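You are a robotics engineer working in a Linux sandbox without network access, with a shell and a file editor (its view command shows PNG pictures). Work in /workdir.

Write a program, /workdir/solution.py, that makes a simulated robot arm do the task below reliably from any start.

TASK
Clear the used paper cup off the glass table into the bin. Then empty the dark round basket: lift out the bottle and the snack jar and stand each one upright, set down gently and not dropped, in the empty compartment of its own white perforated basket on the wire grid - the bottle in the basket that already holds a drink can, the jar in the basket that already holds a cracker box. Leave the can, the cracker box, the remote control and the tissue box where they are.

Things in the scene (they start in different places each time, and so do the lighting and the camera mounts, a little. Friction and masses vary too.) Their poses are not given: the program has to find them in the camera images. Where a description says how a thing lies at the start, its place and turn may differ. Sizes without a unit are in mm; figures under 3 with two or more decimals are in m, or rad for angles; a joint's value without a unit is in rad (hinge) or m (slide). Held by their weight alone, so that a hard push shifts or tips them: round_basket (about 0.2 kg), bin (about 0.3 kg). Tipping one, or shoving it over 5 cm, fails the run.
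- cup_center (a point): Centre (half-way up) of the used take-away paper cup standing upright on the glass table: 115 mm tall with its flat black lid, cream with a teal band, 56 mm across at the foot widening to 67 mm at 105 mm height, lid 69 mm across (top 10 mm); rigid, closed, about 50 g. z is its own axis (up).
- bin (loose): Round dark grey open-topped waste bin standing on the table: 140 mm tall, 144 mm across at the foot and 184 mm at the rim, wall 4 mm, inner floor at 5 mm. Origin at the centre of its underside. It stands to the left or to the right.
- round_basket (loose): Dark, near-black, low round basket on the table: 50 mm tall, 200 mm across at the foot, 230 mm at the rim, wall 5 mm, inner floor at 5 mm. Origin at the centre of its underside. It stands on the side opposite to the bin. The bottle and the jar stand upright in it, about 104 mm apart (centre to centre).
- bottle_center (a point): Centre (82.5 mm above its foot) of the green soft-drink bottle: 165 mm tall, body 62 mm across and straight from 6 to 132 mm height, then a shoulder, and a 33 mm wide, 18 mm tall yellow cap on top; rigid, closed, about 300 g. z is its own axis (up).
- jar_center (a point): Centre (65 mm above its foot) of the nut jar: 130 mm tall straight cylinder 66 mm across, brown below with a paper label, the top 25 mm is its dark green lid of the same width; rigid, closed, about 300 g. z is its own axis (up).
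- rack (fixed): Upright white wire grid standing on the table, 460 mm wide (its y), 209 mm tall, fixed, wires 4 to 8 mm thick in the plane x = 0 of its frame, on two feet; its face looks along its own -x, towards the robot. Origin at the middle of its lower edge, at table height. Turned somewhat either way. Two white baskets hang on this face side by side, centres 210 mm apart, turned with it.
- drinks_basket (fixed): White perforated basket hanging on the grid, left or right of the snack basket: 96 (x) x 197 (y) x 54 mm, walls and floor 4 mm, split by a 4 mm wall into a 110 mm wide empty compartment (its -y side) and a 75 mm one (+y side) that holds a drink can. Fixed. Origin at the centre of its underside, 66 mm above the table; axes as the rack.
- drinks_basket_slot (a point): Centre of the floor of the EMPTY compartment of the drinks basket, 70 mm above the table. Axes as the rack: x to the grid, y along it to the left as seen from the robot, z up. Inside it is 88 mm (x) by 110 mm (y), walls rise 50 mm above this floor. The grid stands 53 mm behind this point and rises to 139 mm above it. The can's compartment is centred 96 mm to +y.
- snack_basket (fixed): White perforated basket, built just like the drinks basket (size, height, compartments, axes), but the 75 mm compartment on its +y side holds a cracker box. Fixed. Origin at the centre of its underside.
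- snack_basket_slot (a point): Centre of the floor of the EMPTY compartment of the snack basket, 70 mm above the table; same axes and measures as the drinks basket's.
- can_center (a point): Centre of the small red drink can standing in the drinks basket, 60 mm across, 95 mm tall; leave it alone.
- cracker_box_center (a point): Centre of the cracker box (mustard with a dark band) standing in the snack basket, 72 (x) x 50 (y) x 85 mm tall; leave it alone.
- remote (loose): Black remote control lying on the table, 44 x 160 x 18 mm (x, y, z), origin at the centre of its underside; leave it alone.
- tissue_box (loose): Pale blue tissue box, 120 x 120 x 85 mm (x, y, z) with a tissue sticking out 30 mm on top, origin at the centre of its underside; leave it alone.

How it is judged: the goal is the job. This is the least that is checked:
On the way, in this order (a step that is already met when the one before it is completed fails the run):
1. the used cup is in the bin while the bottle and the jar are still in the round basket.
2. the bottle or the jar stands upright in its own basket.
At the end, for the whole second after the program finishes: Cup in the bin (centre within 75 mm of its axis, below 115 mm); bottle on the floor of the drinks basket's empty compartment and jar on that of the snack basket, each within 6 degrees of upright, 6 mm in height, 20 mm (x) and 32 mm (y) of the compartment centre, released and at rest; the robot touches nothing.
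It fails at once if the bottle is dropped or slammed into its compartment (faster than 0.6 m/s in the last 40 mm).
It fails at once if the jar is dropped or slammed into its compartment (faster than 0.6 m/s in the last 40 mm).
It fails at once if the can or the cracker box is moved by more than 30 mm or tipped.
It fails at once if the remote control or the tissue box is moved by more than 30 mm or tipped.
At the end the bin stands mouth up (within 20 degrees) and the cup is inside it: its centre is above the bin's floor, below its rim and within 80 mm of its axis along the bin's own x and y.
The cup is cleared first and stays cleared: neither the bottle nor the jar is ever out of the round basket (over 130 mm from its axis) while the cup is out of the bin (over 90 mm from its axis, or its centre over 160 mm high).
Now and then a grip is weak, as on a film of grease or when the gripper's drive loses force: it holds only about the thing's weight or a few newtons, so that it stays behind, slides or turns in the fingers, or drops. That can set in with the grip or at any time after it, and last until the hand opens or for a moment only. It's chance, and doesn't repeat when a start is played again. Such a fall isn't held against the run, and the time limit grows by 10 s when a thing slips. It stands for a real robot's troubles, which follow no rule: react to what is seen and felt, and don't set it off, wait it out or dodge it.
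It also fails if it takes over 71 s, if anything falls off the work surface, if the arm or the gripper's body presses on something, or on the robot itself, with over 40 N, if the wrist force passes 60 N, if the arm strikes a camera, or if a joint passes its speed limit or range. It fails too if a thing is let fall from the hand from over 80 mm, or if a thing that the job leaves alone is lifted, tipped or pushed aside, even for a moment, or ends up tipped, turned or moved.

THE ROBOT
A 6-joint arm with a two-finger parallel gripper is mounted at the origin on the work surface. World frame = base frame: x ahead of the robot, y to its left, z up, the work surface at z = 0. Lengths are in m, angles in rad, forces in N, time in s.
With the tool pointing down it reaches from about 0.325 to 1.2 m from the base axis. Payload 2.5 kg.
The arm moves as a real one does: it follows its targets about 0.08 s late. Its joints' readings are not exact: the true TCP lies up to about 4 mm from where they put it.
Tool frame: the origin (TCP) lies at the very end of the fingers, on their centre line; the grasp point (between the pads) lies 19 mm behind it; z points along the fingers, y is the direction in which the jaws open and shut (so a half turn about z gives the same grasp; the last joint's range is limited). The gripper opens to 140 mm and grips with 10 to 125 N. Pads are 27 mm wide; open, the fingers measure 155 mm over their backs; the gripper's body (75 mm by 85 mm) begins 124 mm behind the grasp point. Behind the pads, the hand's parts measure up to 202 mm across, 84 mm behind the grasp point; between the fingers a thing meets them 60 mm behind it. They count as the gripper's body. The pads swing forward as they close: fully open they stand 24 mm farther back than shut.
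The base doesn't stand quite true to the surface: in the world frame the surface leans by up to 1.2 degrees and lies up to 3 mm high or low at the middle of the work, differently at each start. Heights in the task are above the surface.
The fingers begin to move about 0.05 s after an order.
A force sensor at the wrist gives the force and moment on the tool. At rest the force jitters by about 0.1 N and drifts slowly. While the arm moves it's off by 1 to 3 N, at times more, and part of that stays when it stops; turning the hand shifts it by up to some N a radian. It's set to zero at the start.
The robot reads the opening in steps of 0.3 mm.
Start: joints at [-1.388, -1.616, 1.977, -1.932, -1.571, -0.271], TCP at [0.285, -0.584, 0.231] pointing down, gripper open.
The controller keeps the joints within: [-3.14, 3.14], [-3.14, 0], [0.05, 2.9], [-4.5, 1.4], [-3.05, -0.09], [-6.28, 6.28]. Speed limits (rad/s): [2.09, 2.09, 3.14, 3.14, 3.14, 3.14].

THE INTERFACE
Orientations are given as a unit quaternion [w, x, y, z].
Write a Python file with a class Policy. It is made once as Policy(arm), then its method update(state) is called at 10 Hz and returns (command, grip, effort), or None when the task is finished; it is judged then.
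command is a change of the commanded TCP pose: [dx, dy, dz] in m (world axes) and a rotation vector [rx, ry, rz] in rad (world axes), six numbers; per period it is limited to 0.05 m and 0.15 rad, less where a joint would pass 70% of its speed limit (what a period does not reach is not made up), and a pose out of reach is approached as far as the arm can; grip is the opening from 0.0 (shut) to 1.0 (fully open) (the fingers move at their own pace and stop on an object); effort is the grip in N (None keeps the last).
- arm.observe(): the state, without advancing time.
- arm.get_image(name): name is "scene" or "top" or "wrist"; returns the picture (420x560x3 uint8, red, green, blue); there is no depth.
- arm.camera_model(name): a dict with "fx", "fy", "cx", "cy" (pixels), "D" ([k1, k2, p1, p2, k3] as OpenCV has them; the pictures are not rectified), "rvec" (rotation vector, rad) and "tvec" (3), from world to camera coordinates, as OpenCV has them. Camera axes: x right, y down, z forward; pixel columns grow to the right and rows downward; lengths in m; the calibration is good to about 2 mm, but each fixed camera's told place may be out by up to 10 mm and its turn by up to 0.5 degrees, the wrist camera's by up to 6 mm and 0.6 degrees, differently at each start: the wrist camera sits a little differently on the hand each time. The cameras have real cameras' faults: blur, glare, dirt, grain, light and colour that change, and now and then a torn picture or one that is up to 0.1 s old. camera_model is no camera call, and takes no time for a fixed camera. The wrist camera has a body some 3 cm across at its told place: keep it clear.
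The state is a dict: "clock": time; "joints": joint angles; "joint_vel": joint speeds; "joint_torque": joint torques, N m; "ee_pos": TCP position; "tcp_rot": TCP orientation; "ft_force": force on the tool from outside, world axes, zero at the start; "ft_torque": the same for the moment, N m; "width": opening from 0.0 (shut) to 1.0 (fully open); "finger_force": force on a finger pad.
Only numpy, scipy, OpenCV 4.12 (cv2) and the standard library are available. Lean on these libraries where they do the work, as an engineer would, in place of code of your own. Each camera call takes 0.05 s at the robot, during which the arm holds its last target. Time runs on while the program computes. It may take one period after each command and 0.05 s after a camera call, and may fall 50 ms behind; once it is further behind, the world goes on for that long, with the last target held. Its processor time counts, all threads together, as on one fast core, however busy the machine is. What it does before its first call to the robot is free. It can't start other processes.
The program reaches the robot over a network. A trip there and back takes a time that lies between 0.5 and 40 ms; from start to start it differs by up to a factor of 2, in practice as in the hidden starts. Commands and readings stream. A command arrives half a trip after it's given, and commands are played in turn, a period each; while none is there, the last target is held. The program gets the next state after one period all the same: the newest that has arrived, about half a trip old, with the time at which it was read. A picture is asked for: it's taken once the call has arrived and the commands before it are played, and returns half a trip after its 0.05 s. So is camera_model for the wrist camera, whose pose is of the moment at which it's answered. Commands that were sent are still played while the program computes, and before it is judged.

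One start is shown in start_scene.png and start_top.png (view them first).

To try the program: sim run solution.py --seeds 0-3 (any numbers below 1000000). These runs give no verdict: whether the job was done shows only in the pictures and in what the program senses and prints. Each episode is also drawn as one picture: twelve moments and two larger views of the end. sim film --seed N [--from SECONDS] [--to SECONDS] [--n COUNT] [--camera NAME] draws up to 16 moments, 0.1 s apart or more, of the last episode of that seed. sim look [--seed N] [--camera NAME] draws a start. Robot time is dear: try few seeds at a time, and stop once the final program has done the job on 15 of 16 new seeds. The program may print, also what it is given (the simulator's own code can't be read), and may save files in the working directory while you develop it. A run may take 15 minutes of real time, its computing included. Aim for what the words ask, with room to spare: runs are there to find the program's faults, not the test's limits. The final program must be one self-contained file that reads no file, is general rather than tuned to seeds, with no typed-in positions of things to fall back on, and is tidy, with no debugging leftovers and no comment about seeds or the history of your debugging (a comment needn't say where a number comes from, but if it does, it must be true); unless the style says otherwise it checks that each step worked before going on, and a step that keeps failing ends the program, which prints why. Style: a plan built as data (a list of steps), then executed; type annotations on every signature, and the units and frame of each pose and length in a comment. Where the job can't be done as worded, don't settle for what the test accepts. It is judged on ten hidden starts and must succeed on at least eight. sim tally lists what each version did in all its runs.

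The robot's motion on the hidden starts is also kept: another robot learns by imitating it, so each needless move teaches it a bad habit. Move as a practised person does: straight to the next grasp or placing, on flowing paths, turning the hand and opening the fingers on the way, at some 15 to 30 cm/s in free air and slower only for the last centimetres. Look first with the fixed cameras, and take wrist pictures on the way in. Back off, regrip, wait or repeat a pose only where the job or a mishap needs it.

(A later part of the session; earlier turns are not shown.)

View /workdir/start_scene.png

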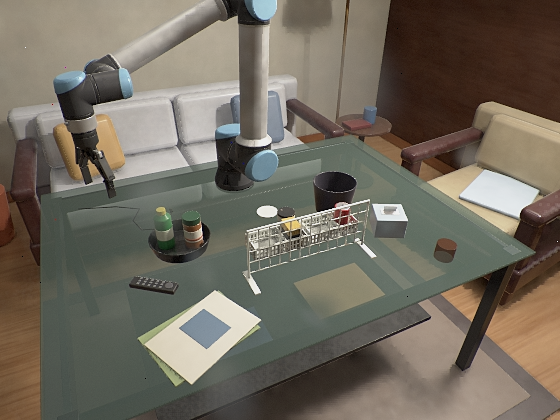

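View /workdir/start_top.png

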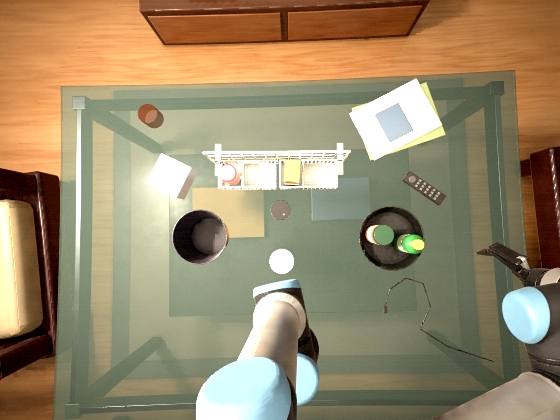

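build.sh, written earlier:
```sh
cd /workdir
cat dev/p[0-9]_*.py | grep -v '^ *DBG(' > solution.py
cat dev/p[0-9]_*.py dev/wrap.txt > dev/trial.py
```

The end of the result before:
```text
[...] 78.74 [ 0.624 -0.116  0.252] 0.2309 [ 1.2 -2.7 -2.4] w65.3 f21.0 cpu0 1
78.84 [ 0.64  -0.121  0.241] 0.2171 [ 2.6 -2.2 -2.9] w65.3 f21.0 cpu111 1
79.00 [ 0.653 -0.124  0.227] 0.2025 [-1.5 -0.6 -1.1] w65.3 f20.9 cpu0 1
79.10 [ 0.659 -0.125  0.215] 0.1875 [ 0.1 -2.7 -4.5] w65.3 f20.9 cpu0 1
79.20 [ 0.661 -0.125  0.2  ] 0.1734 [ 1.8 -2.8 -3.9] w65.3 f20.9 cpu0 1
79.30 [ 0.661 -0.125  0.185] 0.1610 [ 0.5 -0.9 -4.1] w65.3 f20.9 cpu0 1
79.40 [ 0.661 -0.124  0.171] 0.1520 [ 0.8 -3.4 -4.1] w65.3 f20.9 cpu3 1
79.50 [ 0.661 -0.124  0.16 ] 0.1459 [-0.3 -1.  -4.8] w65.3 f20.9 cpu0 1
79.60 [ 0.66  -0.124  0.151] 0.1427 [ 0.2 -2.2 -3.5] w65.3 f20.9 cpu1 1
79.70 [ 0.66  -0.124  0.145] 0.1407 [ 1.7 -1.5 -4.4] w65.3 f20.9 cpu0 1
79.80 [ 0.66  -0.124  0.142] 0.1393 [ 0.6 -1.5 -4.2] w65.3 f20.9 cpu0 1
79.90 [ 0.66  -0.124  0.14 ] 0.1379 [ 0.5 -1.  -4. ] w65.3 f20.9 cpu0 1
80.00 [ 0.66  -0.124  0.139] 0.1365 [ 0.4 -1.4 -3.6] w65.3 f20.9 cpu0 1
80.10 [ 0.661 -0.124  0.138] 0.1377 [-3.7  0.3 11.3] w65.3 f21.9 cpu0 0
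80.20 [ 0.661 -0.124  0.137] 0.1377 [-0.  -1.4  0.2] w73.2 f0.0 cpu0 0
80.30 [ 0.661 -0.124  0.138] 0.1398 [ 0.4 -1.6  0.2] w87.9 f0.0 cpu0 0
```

```bash
cd /workdir; python3 - <<'E'
import sys;sys.path.insert(0,'/workdir/dev');from ed import sub
sub('dev/p5_motion.py',("MARGIN = 0.03  # m of room that a route keeps\n","MARGIN = 0.03  # m of room that a route keeps\nBASE_POST = np.array([0.0, 0.0, 0.225, 2.0])  # as in posts(): keeps routes out of the arm's inner limit\n"))
sub('dev/p6_policy.py',
("                    self.obstacles(skip))\n        stops","                    np.vstack([self.obstacles(skip), BASE_POST]))\n        stops"),
("np.hypot(*found.shift) < 2.5","np.hypot(*found.shift) < 3.5"),
("if self.motion.lead[2] > goal[2] + speed * PERIOD:","if self.motion.lead[2] > goal[2] + speed * PERIOD / 2:"),
("deepest = self.hand_for(self.load, target, -0.012)","deepest = self.hand_for(self.load, target, -0.012 if self.grips_well() else -0.004)"),
('''            yield from self.work_fingers(max(self.width(), 2 * shape.radius + 0.022))
''','''            yield from self.settle()
            yield from self.work_fingers(max(self.width(), 2 * shape.radius + 0.022))
            self.motion = Motion(np.r_[self.state["ee_pos"], self.motion.sent[3:]])  # as it truly is
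'''))
sub('dev/wrap.txt',("            t=Thing(thing.shape,np.array([f[1],f[2],f[3]]),.035,f[4])","""            t=Thing(thing.shape,np.array([f[1] or 0,f[2],f[3]]),.035,f[4])
            if f[1] is None: t.place[:2]=self.world.things[BASKET].place[:2]-f[2]*np.array([np.cos(f[3]),np.sin(f[3])])"""))
E
sh dev/build.sh
echo "{'bottle':('weak',1.3),'jar':('tip',None,.06,-0.5,.65)}" > dev/fault.txt; sim run dev/trial.py --seeds 11-12 | tee /tmp/o; for f in $(grep -o 'data/run.*pkl' /tmp/o); do python3 dev/show.py $f 0 0 | awk '$1>13' | cut -c1-200; echo; done
sim run dev/capture.py --seeds 100-123 | grep -c ran; i=0; for f in data/cap_*; do mv $f data/t$(printf %02d $i).pkl; i=$((i+1)); done
export OMP_NUM_THREADS=1 OPENBLAS_NUM_THREADS=1; python3 dev/t_survey.py 'data/t??.pkl' | grep -oE "^data/t...pkl|FAIL.*|:(rack|bott|roun|jar|bin|cup) \[[^]]*\]|:vote [-0-9]*|w:pad [^ ]*|s:rack None" | tr '\n' ' ' | sed 's/data/\n/g'
```

```text
seed 11: ran (64.45 s, 1.32 s of it while the program computed)
  peaks (forces smoothed over 0.04 s; joint_speed as a share of its limit): {'wrist_N': 25.73, 'joint_speed': 0.43}
  printed:
    15.8 s: could not stand the bottle beside the can: the grip has gone weak
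    29.5 s: could not pick up the jar: INJECTED TIP
    53.7 s: could not pick up the jar: it slipped out of the fingers
    56.3 s: could not pick up the jar: the grip has gone weak
    63.0 s: done
    data/run_17579250.pkl
seed 12: ran (57.88 s, 1.36 s of it while the program computed)
  peaks (forces smoothed over 0.04 s; joint_speed as a share of its limit): {'wrist_N': 25.64, 'joint_speed': 0.43}
  printed:
    15.4 s: could not stand the bottle beside the can: the grip has gone weak
    28.6 s: could not pick up the jar: INJECTED TIP
    56.4 s: done
    data/run_17485766.pkl
seed 11 drawn, picture: /workdir/pics/film_38_11.png
seed 12 drawn, picture: /workdir/pics/film_38_12.png
2 run
13.1 w:bott 0.72/1.0(-1.3,0.2)
15.1 :route [[0.555, 0.404, 0.26], [0.521, 0.16, 0.26], [0.637, 0.115, 0.258]]
15.8 :INJ w [0.541, 0.301, 0.26] w:load 0.62/0.8(-0.2,0.2) :route [[0.531, 0.233, 0.26], [0.514, 0.205, 0.26]]
16.5 w:load 0.61/0.8(-0.2,0.3)
17.7 :touch [-0.028, 0.021, 0.696]
17.9 w:bott 0.65/1.0(-0.9,-0.4)
19.4 :route [[0.515, 0.206, 0.26], [0.573, 0.132, 0.26], [0.637, 0.115, 0.258]]
19.9 w:load 0.59/0.8(-0.2,0.1) w:rack 0.65/0.3(1.2,-0.2) w:rack 0.64/0.9(1.0,0.2)
20.3 w:load 0.56/0.8(-0.6,0.3) w:rack 0.69/0.4(1.0,-0.4) w:rack 0.71/0.7(0.4,-0.1)
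21.6 :touch [0.393, -0.01, 0.758]
22.3 w:bott 0.60/1.0(-0.2,-1.3) :route [[0.638, 0.113, 0.265], [0.565, 0.218, 0.264], [0.457, 0.376, 0.173]]
23.5 w:jar 0.66/0.8(-3.0,1.9) w:roun 0.58/0.8(-0.5,0.8)
24.0 w:jar 0.76/1.0(2.7,-1.9)
30.1 w:jar 0.23/1.0(-8.2,-7.1)
31.0 :jar [0.89, 0.78, 0.77, 0.75, 0.67, 0.63, 0.53, 0.37, 0.0, 0.0] :stray [0.488, 0.402, -0.532, 1.535] :route [[0.489, 0.393, 0.279], [0.543, 0.37, 0.262]]
32.5 w:jar 0.64/1.0(-0.5,0.2) w:roun 0.64/1.0(-1.1,-3.0)
33.9 w:jar 0.60/1.0(-0.8,-0.9)
37.2 w:load 0.56/0.8(-1.2,0.3)
39.3 :touch [0.021, -0.048, -1.32]
40.5 w:jar 0.70/1.0(0.0,0.3)
40.9 :route [[0.433, 0.168, 0.279], [0.432, 0.157, 0.265]]
41.6 w:jar 0.69/1.0(0.3,0.2) w:roun 0.28/0.9(-3.3,-0.4)
43.0 w:jar 0.57/1.0(-0.5,-1.2)
46.8 w:load 0.71/0.8(0.1,-1.4)
48.9 :touch [0.014, -0.144, -1.297]
50.4 w:jar 0.74/1.0(3.1,-1.7) :route [[0.433, 0.153, 0.173], [0.427, 0.164, 0.173]]
51.2 w:jar 0.61/1.0(-0.3,0.3) w:roun 0.49/0.6(-0.5,-1.7)
51.7 w:jar 0.68/1.0(0.1,-0.0)
54.0 w:jar 0.66/1.0(0.5,0.6)
54.1 :route [[0.427, 0.165, 0.168], [0.425, 0.165, 0.173]]
54.4 w:jar 0.67/1.0(0.2,0.1) w:roun 0.38/0.6(-1.7,-1.5)
54.9 w:jar 0.72/1.0(0.2,-0.0)
56.3 w:load 0.64/0.8(-0.3,-0.2)
57.3 :touch [-0.006, -0.003, -3.512]
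57.5 w:jar 0.67/0.9(-0.1,-0.3)
58.9 :route [[0.425, 0.165, 0.232], [0.517, -0.077, 0.233], [0.627, -0.097, 0.231]]
60.2 w:load 0.62/0.8(0.1,-0.0) w:rack 0.61/0.8(0.2,-0.2) w:rack 0.56/0.3(0.1,0.2)
60.7 w:load 0.60/0.8(-0.0,0.1) w:rack 0.71/0.7(0.4,-1.0) w:rack 0.66/0.2(-0.1,-0.8)
61.8 :touch [-0.033, 0.068, 1.529]
62.5 w:jar 0.63/0.8(0.1,2.0)

14.7 :route [[0.458, -0.335, 0.264], [0.626, -0.101, 0.26]]
15.4 :INJ w [0.522, -0.245, 0.262] w:load 0.76/0.8(-0.5,0.4) :route [[0.565, -0.186, 0.262], [0.497, -0.109, 0.262]]
16.3 w:load 0.77/0.8(-0.5,0.2)
17.5 :touch [-0.297, 0.18, 0.426]
17.7 w:bott 0.77/1.0(1.0,-0.2)
19.2 :route [[0.497, -0.11, 0.262], [0.626, -0.101, 0.26]]
19.5 w:load 0.74/0.8(-0.4,0.3) w:rack 0.50/0.7(0.4,-1.9) w:rack 0.44/0.2(-1.2,-0.0)
19.9 w:load 0.73/0.8(-0.4,0.3) w:rack 0.64/0.8(-0.4,-0.5) w:rack 0.61/0.3(-1.8,-0.1)
21.2 :touch [0.303, -0.057, 0.626]
21.9 w:bott 0.78/1.0(-0.2,-0.3) :route [[0.628, -0.102, 0.267], [0.555, -0.218, 0.267], [0.531, -0.258, 0.177]]
22.8 w:jar 0.83/1.0(0.1,0.5) w:roun 0.73/0.9(0.4,0.1)
23.1 w:jar 0.87/1.0(-0.1,-0.1)
30.0 :jar [1.89, 1.57, 1.43, 1.24, 1.07, 0.94, 0.88, 0.69, 0.61, 0.37] :stray [0.471, -0.287, -0.431, 1.518] :route [[0.478, -0.285, 0.282], [0.527, -0.312, 0.267]]
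31.6 w:jar 0.80/1.0(-0.2,-0.3) w:roun 0.71/1.0(-1.1,-3.4)
33.0 w:jar 0.79/1.0(0.2,0.3)
36.3 w:load 0.61/0.8(-0.6,1.0)
38.3 :touch [0.094, -0.015, 0.171]
39.5 w:jar 0.70/1.0(-0.5,0.6)
39.9 :route [[0.421, -0.079, 0.281], [0.426, -0.085, 0.266]]
40.6 w:jar 0.73/1.0(0.1,-0.3) w:round None
42.0 w:jar 0.77/1.0(0.3,0.1)
45.8 w:load 0.74/0.9(-0.3,1.9)
47.8 :touch [-0.061, -0.074, 0.05]
49.3 w:jar 0.68/1.0(0.7,0.9) :route [[0.422, -0.094, 0.176], [0.42, -0.078, 0.176]]
50.1 w:jar 0.65/1.0(0.2,0.2) w:roun 0.80/0.3(-2.3,-3.9)
50.6 w:jar 0.71/1.0(0.1,0.6)
52.6 :route [[0.419, -0.077, 0.235], [0.544, 0.053, 0.234], [0.654, 0.107, 0.231]]
53.6 w:load 0.72/0.7(-0.3,0.4) w:rack 0.61/0.3(-0.9,-0.9) w:rack 0.54/0.5(-1.0,-0.7)
54.1 w:load 0.69/0.7(-0.5,0.8) w:rack 0.71/0.3(-0.2,-0.4) w:rack 0.68/0.6(-1.1,0.1)
55.3 :touch [0.547, -0.017, 2.255]
56.0 w:jar 0.70/0.9(0.0,0.7)

24

/t00.pkl :rack [1.14 0.98] :vote -132 :bott [1.35 0.71 0.37] :roun [1.22 0.  ] :jar [1.46 0.   0.  ] :bin [1.36 0.63 0.  ] :cup [1.08 0.59 0.43] w:pad 0.87/0.5(0.6,1.9) w:pad 0.88/0.6(0.8,1.3) 
/t01.pkl :rack [0.61 0.49] :vote -159 :bott [1.25 0.75 0.  ] :roun [1.01 0.  ] :jar [1.45 0.   0.  ] :bin [1.32 0.59 0.  ] :cup [1.   0.49 0.1 ] w:pad 0.57/0.5(2.7,1.2) w:pad 0.76/0.6(2.5,1.4) 
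/t02.pkl :rack [0.77 0.4 ] :vote -110 :bott [0.93 0.51 0.44] :roun [0.81 0.17] :jar [0.86 0.74 0.28] :bin [1.32 0.   0.  ] :cup [1.11 0.31 0.24] w:pad 0.56/0.5(0.9,-4.5) w:pad 0.80/0.6(-1.9,-4.9) 
/t03.pkl :rack [0.65 0.35] :vote 184 :bott [1.06 0.54 0.  ] :roun [0.97 0.   0.  ] :jar [0.92 0.25 0.2 ] :bin [1.41 0.77 0.  ] :cup [1.01 0.56 0.4 ] w:pad 0.37/0.5(-0.0,-0.5) w:pad 0.84/0.6(-1.0,2.4) 
/t04.pkl :rack [1.03 0.43] :vote 211 :bott [1.18 0.4  0.  ] :roun [0.85 0.14] :jar [0.96 0.18 0.1 ] :bin [1.38 0.77 0.  ] :cup [0.94 0.59 0.47] w:pad 0.80/0.5(-0.9,1.7) w:pad 0.86/0.6(-0.6,1.6) 
/t05.pkl :rack [1.2  1.09] :vote 193 :bott [1.46 0.77 0.  ] :roun [1.17 0.15 0.  ] :jar [1.55 0.   0.  ] :bin [1.2  0.51 0.  ] :cup [0.79 0.6  0.26] w:pad 0.99/0.5(0.1,-0.7) w:pad 0.83/0.6(1.2,-1.1) 
/t06.pkl :rack [0.39 0.  ] :vote 88 :bott [0.67 0.39 0.39] :roun [0.75 0.33 0.  ] :jar [0.48 0.32 0.  ] :bin [1.31 0.76 0.  ] :cup [0.94 0.36 0.  ] w:pad 0.95/0.5(4.1,-0.5) w:pad 0.88/0.6(4.8,-2.8) 
/t07.pkl :rack [1.   0.99] :vote -61 :bott [1.05 0.36 0.  ] :roun [0.86 0.  ] :jar [0.9  0.21] :bin [1.44 0.   0.  ] :cup [0.95 0.47 0.24] w:pad 0.97/0.5(1.7,-1.3) w:pad 0.83/0.6(0.0,-3.0) 
/t08.pkl :rack [1.09 0.41] :vote 250 :bott [1.34 0.55 0.  ] :roun [0.84] :jar [1.04 0.28 0.  ] :bin [1.41 0.   0.  ] :cup [0.9  0.55 0.47] w:pad 0.94/0.5(0.7,1.0) w:pad 0.78/0.6(-2.0,1.4) 
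/t09.pkl :rack [0.62 0.44] :vote -88 :bott [1.27 0.75 0.43] :roun [1.17 0.  ] :jar [1.48 0.   0.  ] :bin [1.31 0.57 0.  ] :cup [1.22 0.28 0.25] w:pad 0.96/0.5(4.7,-2.4) w:pad 0.85/0.6(5.7,-1.9) 
/t10.pkl :rack [0.68 0.49] :vote 185 :bott [1.31 0.62 0.  ] :roun [1.07] :jar [1.25 0.   0.  ] :bin [1.34 0.   0.  ] :cup [0.87 0.42] w:pad 0.84/0.5(-0.0,2.3) w:pad 0.89/0.6(0.2,2.0) 
/t11.pkl :rack [1.09 1.09] :vote 166 :bott [1.29 0.62 0.  ] :roun [0.96 0.  ] :jar [1.13 0.18] :bin [1.37 0.   0.  ] :cup [0.96 0.6  0.16] w:pad 0.86/0.5(1.2,1.3) w:pad 0.91/0.6(1.1,-0.2) 
/t12.pkl :rack [1.18 1.17] :vote 176 :bott [1.25 0.66 0.  ] :roun [1.12 0.  ] :jar [1.24 0.26 0.  ] :bin [1.32 0.   0.  ] :cup [0.96 0.31 0.14] w:pad 0.66/0.5(2.8,-1.1) w:pad 0.89/0.6(3.0,-2.5) 
/t13.pkl :rack [1.09 0.48] :vote 186 :bott [1.22 0.63 0.  ] :roun [0.99 0.   0.  ] :jar [1.1  0.45 0.19] :bin [1.33 0.64 0.  ] :cup [1.11 0.5  0.18] w:pad 0.86/0.5(0.6,-5.5) w:pad 0.84/0.6(2.2,-5.2) 
/t14.pkl :rack [0.62 0.54] :vote 162 :bott [1.49 0.71 0.  ] :roun [1.04 0.  ] :jar [1.52 0.62 0.  ] :bin [1.34 0.59 0.  ] :cup [1.1  0.6  0.19] w:pad 0.39/0.5(1.1,-2.8) w:pad 0.70/0.6(-0.6,-1.2) 
/t15.pkl :rack [0.97 0.43] :vote 181 :bott [1.15 0.64 0.  ] :roun [1.13 0.  ] :jar [1.29 0.  ] :bin [1.25 0.6  0.  ] :cup [0.9  0.59 0.3 ] w:pad 0.94/0.5(0.9,-5.1) w:pad 0.77/0.6(-1.7,-5.4) 
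/t16.pkl :rack [0.84 0.  ] :vote 83 :bott [0.6  0.31 0.18] :roun [0.62 0.18 0.  ] :jar [0.53 0.  ] :bin [1.3 0.  0. ] :cup [0.99 0.51 0.3 ] w:pad 0.82/0.5(-2.6,-5.7) w:pad 0.84/0.6(-2.2,-5.0) 
/t17.pkl :rack [1.12 1.03] :vote 200 :bott [1.3  0.59 0.  ] :roun [0.94 0.27] :jar [1.07 0.27 0.13] :bin [1.3 0.  0. ] :cup [0.89 0.6  0.3 ] w:pad 0.87/0.5(1.9,-4.7) w:pad 0.80/0.6(-1.1,-4.7) 
/t18.pkl :rack [ 0.67 -0.01] :vote -52 :bott [1.02 0.67 0.29] :roun [1.22 0.  ] :jar [1.49 0.   0.  ] :bin [1.36 0.   0.  ] :cup [1.14 0.6  0.28] w:pad 0.64/0.5(-1.1,-2.3) w:pad 0.69/0.6(-2.1,-1.6) 
/t19.pkl :rack [0.42 0.  ] :vote 64 :bott [0.89 0.44 0.31] :roun [1.02 0.39 0.  ] :jar [0.65 0.61 0.25] :bin [1.34 0.   0.  ] :cup [1.03 0.54 0.34] w:pad 0.92/0.5(1.1,4.8) w:pad 0.87/0.6(1.2,5.0) 
/t20.pkl :rack [1.02 1.01] :vote -93 :bott [0.85 0.31 0.  ] :roun [0.88 0.   0.  ] :jar [0.54 0.15 0.14] :bin [1.27 0.   0.  ] :cup [0.98 0.28 0.18] w:pad 0.92/0.5(-1.8,-2.6) w:pad 0.83/0.6(-2.7,-2.3) 
/t21.pkl :rack [0.71 0.44] :vote -161 :bott [1.28 0.42 0.  ] :roun [0.95 0.29] :jar [1.02 0.26 0.22] :bin [1.4 0.7 0. ] :cup [1.19 0.6  0.27] w:pad 0.94/0.5(2.6,-3.3) w:pad 0.89/0.6(4.1,-4.2) 
/t22.pkl :rack [1.15 1.14] :vote 164 :bott [1.15 0.62 0.  ] :roun [0.94 0.37] :jar [1.03 0.17 0.  ] :bin [1.35 0.   0.  ] :cup [1.03 0.6  0.43] w:pad 0.76/0.5(1.8,-1.2) w:pad 0.75/0.6(-0.8,-0.8) 
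/t23.pkl :rack [1.19 1.16] :vote -192 :bott [1.27 0.54 0.  ] :roun [0.83] :jar [1.12 0.17 0.  ] :bin [1.15 0.4  0.  ] :cup [0.62 0.6  0.17] w:pad 0.97/0.5(-0.9,0.7) w:pad 0.82/0.6(0.4,-0.3)
```

```bash
cd /workdir; cat > dev/t_hard.py <<'E'
from viz import *
ims=[]
orig=S.World.choose
def ch(self,views,shape,options,least=0.2):
    options=list(options)
    if shape in(S.CUP,S.JAR,S.RACK): print('  ',shape.name,[(t.place.round(3).tolist(),[round(self.evidence([v],t,.016),2) for v in views]) for t in options[:2]])
    return orig(self,views,shape,options,least)
S.World.choose=ch
for n in 't06 t19 t23 t02 t16 t05'.split():
    d=pickle.load(open(f'data/{n}.pkl','rb'));T=toolof(d['state']);print(n)
    V=[S.make_view(n,d[n],d[n+'_model'],S.told_pose(d[n+'_model']),T,.14,np.zeros(6)) for n in S.CAMERAS]
    w=S.World();w.survey(V[:2]);print('  ',{k.name:t.place for k,t in w.things.items()})
    ims+=[overlay(w,V[0])[250:590,300:880],overlay(w,V[1])[280:620,220:800],cv2.resize(rgb(V[1]),None,fx=2,fy=2)[280:620,220:800]]
sheet(ims,3,'pics/a.png')
E
python3 dev/t_hard.py
```

View /workdir/pics/a.png

```text
t06
   rack [([0.525, 0.22, 0.34], [0, 0]), ([0.675, 0.075, -0.052], [0, 0.39])]
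   jar [([0.392, 0.347, 0.0], [0, 0.48]), ([0.452, 0.391, 0.0], [0, 0])]
   cup [([0.518, -0.031, 0.0], [0.69, 0.24]), ([0.334, 0.033, 0.0], [0.36, 0])]
   {'rack': array([ 0.7  ,  0.074, -0.046]), 'bottle': array([0.425, 0.445, 0.   ]), 'round basket': array([ 0.445,  0.385, -0.   ]), 'jar': array([0.425, 0.339, 0.   ]), 'bin': array([ 0.507, -0.32 ,  0.   ]), 'cup': array([ 0.52 , -0.035, -0.   ])}
t19
   rack [([0.91, -0.245, 0.0], [0, 0]), ([0.56, 0.095, 0.157], [0, 0.42])]
   jar [([0.328, 0.375, 0.0], [0.38, 0.27]), ([0.304, 0.411, 0.0], [0.27, 0.34])]
   cup [([0.426, -0.083, 0.0], [0.74, 0.29]), ([0.306, 0.041, 0.0], [0.32, 0.22])]
   {'rack': array([0.58 , 0.099, 0.15 ]), 'bottle': array([0.417, 0.436, 0.   ]), 'round basket': array([ 0.374,  0.403, -0.   ]), 'jar': array([ 0.331,  0.372, -0.   ]), 'bin': array([ 0.514, -0.355, -0.   ]), 'cup': array([ 0.422, -0.079, -0.   ])}
t23
   rack [([0.67, -0.01, -0.105], [0.59, 0.6]), ([0.65, -0.015, -0.105], [0.6, 0.56])]
   jar [([0.36, -0.277, 0.0], [0.68, 0.44]), ([0.324, -0.257, 0.0], [0, 0])]
   cup [([0.478, 0.001, 0.0], [0.45, 0.18]), ([0.31, 0.029, 0.0], [0.31, 0.29])]
   {'rack': array([ 0.664, -0.019, -0.09 ]), 'bottle': array([ 0.424, -0.193, -0.   ]), 'round basket': array([ 0.391, -0.235,  0.   ]), 'jar': array([ 0.363, -0.278, -0.   ]), 'bin': array([ 0.411,  0.331, -0.   ]), 'cup': array([0.479, 0.002, 0.   ])}
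t02
   rack [([0.71, 0.115, 0.026], [0.48, 0.3]), ([0.685, 0.11, 0.105], [0, 0.4])]
   jar [([0.44, 0.275, 0.0], [0.37, 0.49]), ([0.412, 0.307, 0.0], [0.27, 0.47])]
   cup [([0.514, -0.087, 0.0], [0.67, 0.44]), ([0.322, 0.041, 0.0], [0.31, 0])]
   {'rack': array([0.708, 0.108, 0.069]), 'bottle': array([0.518, 0.354, 0.   ]), 'round basket': array([ 0.481,  0.311, -0.   ]), 'jar': array([0.439, 0.28 , 0.   ]), 'bin': array([ 0.446, -0.352, -0.   ]), 'cup': array([ 0.517, -0.082,  0.   ])}
t16
   rack [([0.525, -0.205, 0.026], [0, 0]), ([0.71, 0.06, -0.105], [0.23, 0.61])]
   jar [([0.464, 0.207, 0.0], [0.01, 0.51]), ([0.392, 0.151, 0.0], [0, 0])]
   cup [([0.486, -0.039, 0.0], [0.65, 0.34]), ([0.302, 0.029, 0.0], [0.31, 0.2])]
   {'rack': array([ 0.711,  0.063, -0.125]), 'bottle': array([ 0.373,  0.253, -0.   ]), 'round basket': array([ 0.422,  0.223, -0.   ]), 'jar': array([0.463, 0.209, 0.   ]), 'bin': array([ 0.379, -0.323, -0.   ]), 'cup': array([ 0.489, -0.037,  0.   ])}
t05
   rack [([0.69, 0.045, -0.131], [0.61, 0.59]), ([0.675, 0.055, -0.105], [0.52, 0.57])]
   jar [([0.46, -0.317, 0.0], [0.84, 0.71]), ([0.42, -0.313, 0.0], [0, 0])]
   cup [([0.506, 0.025, 0.0], [0.52, 0.27]), ([0.314, 0.017, 0.0], [0.34, 0.27])]
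   {'rack': array([ 0.688,  0.044, -0.128]), 'bottle': array([ 0.458, -0.217,  0.   ]), 'round basket': array([ 0.463, -0.268, -0.   ]), 'jar': array([ 0.459, -0.319, -0.   ]), 'bin': array([ 0.416,  0.284, -0.   ]), 'cup': array([ 0.51 ,  0.027, -0.   ])}
```

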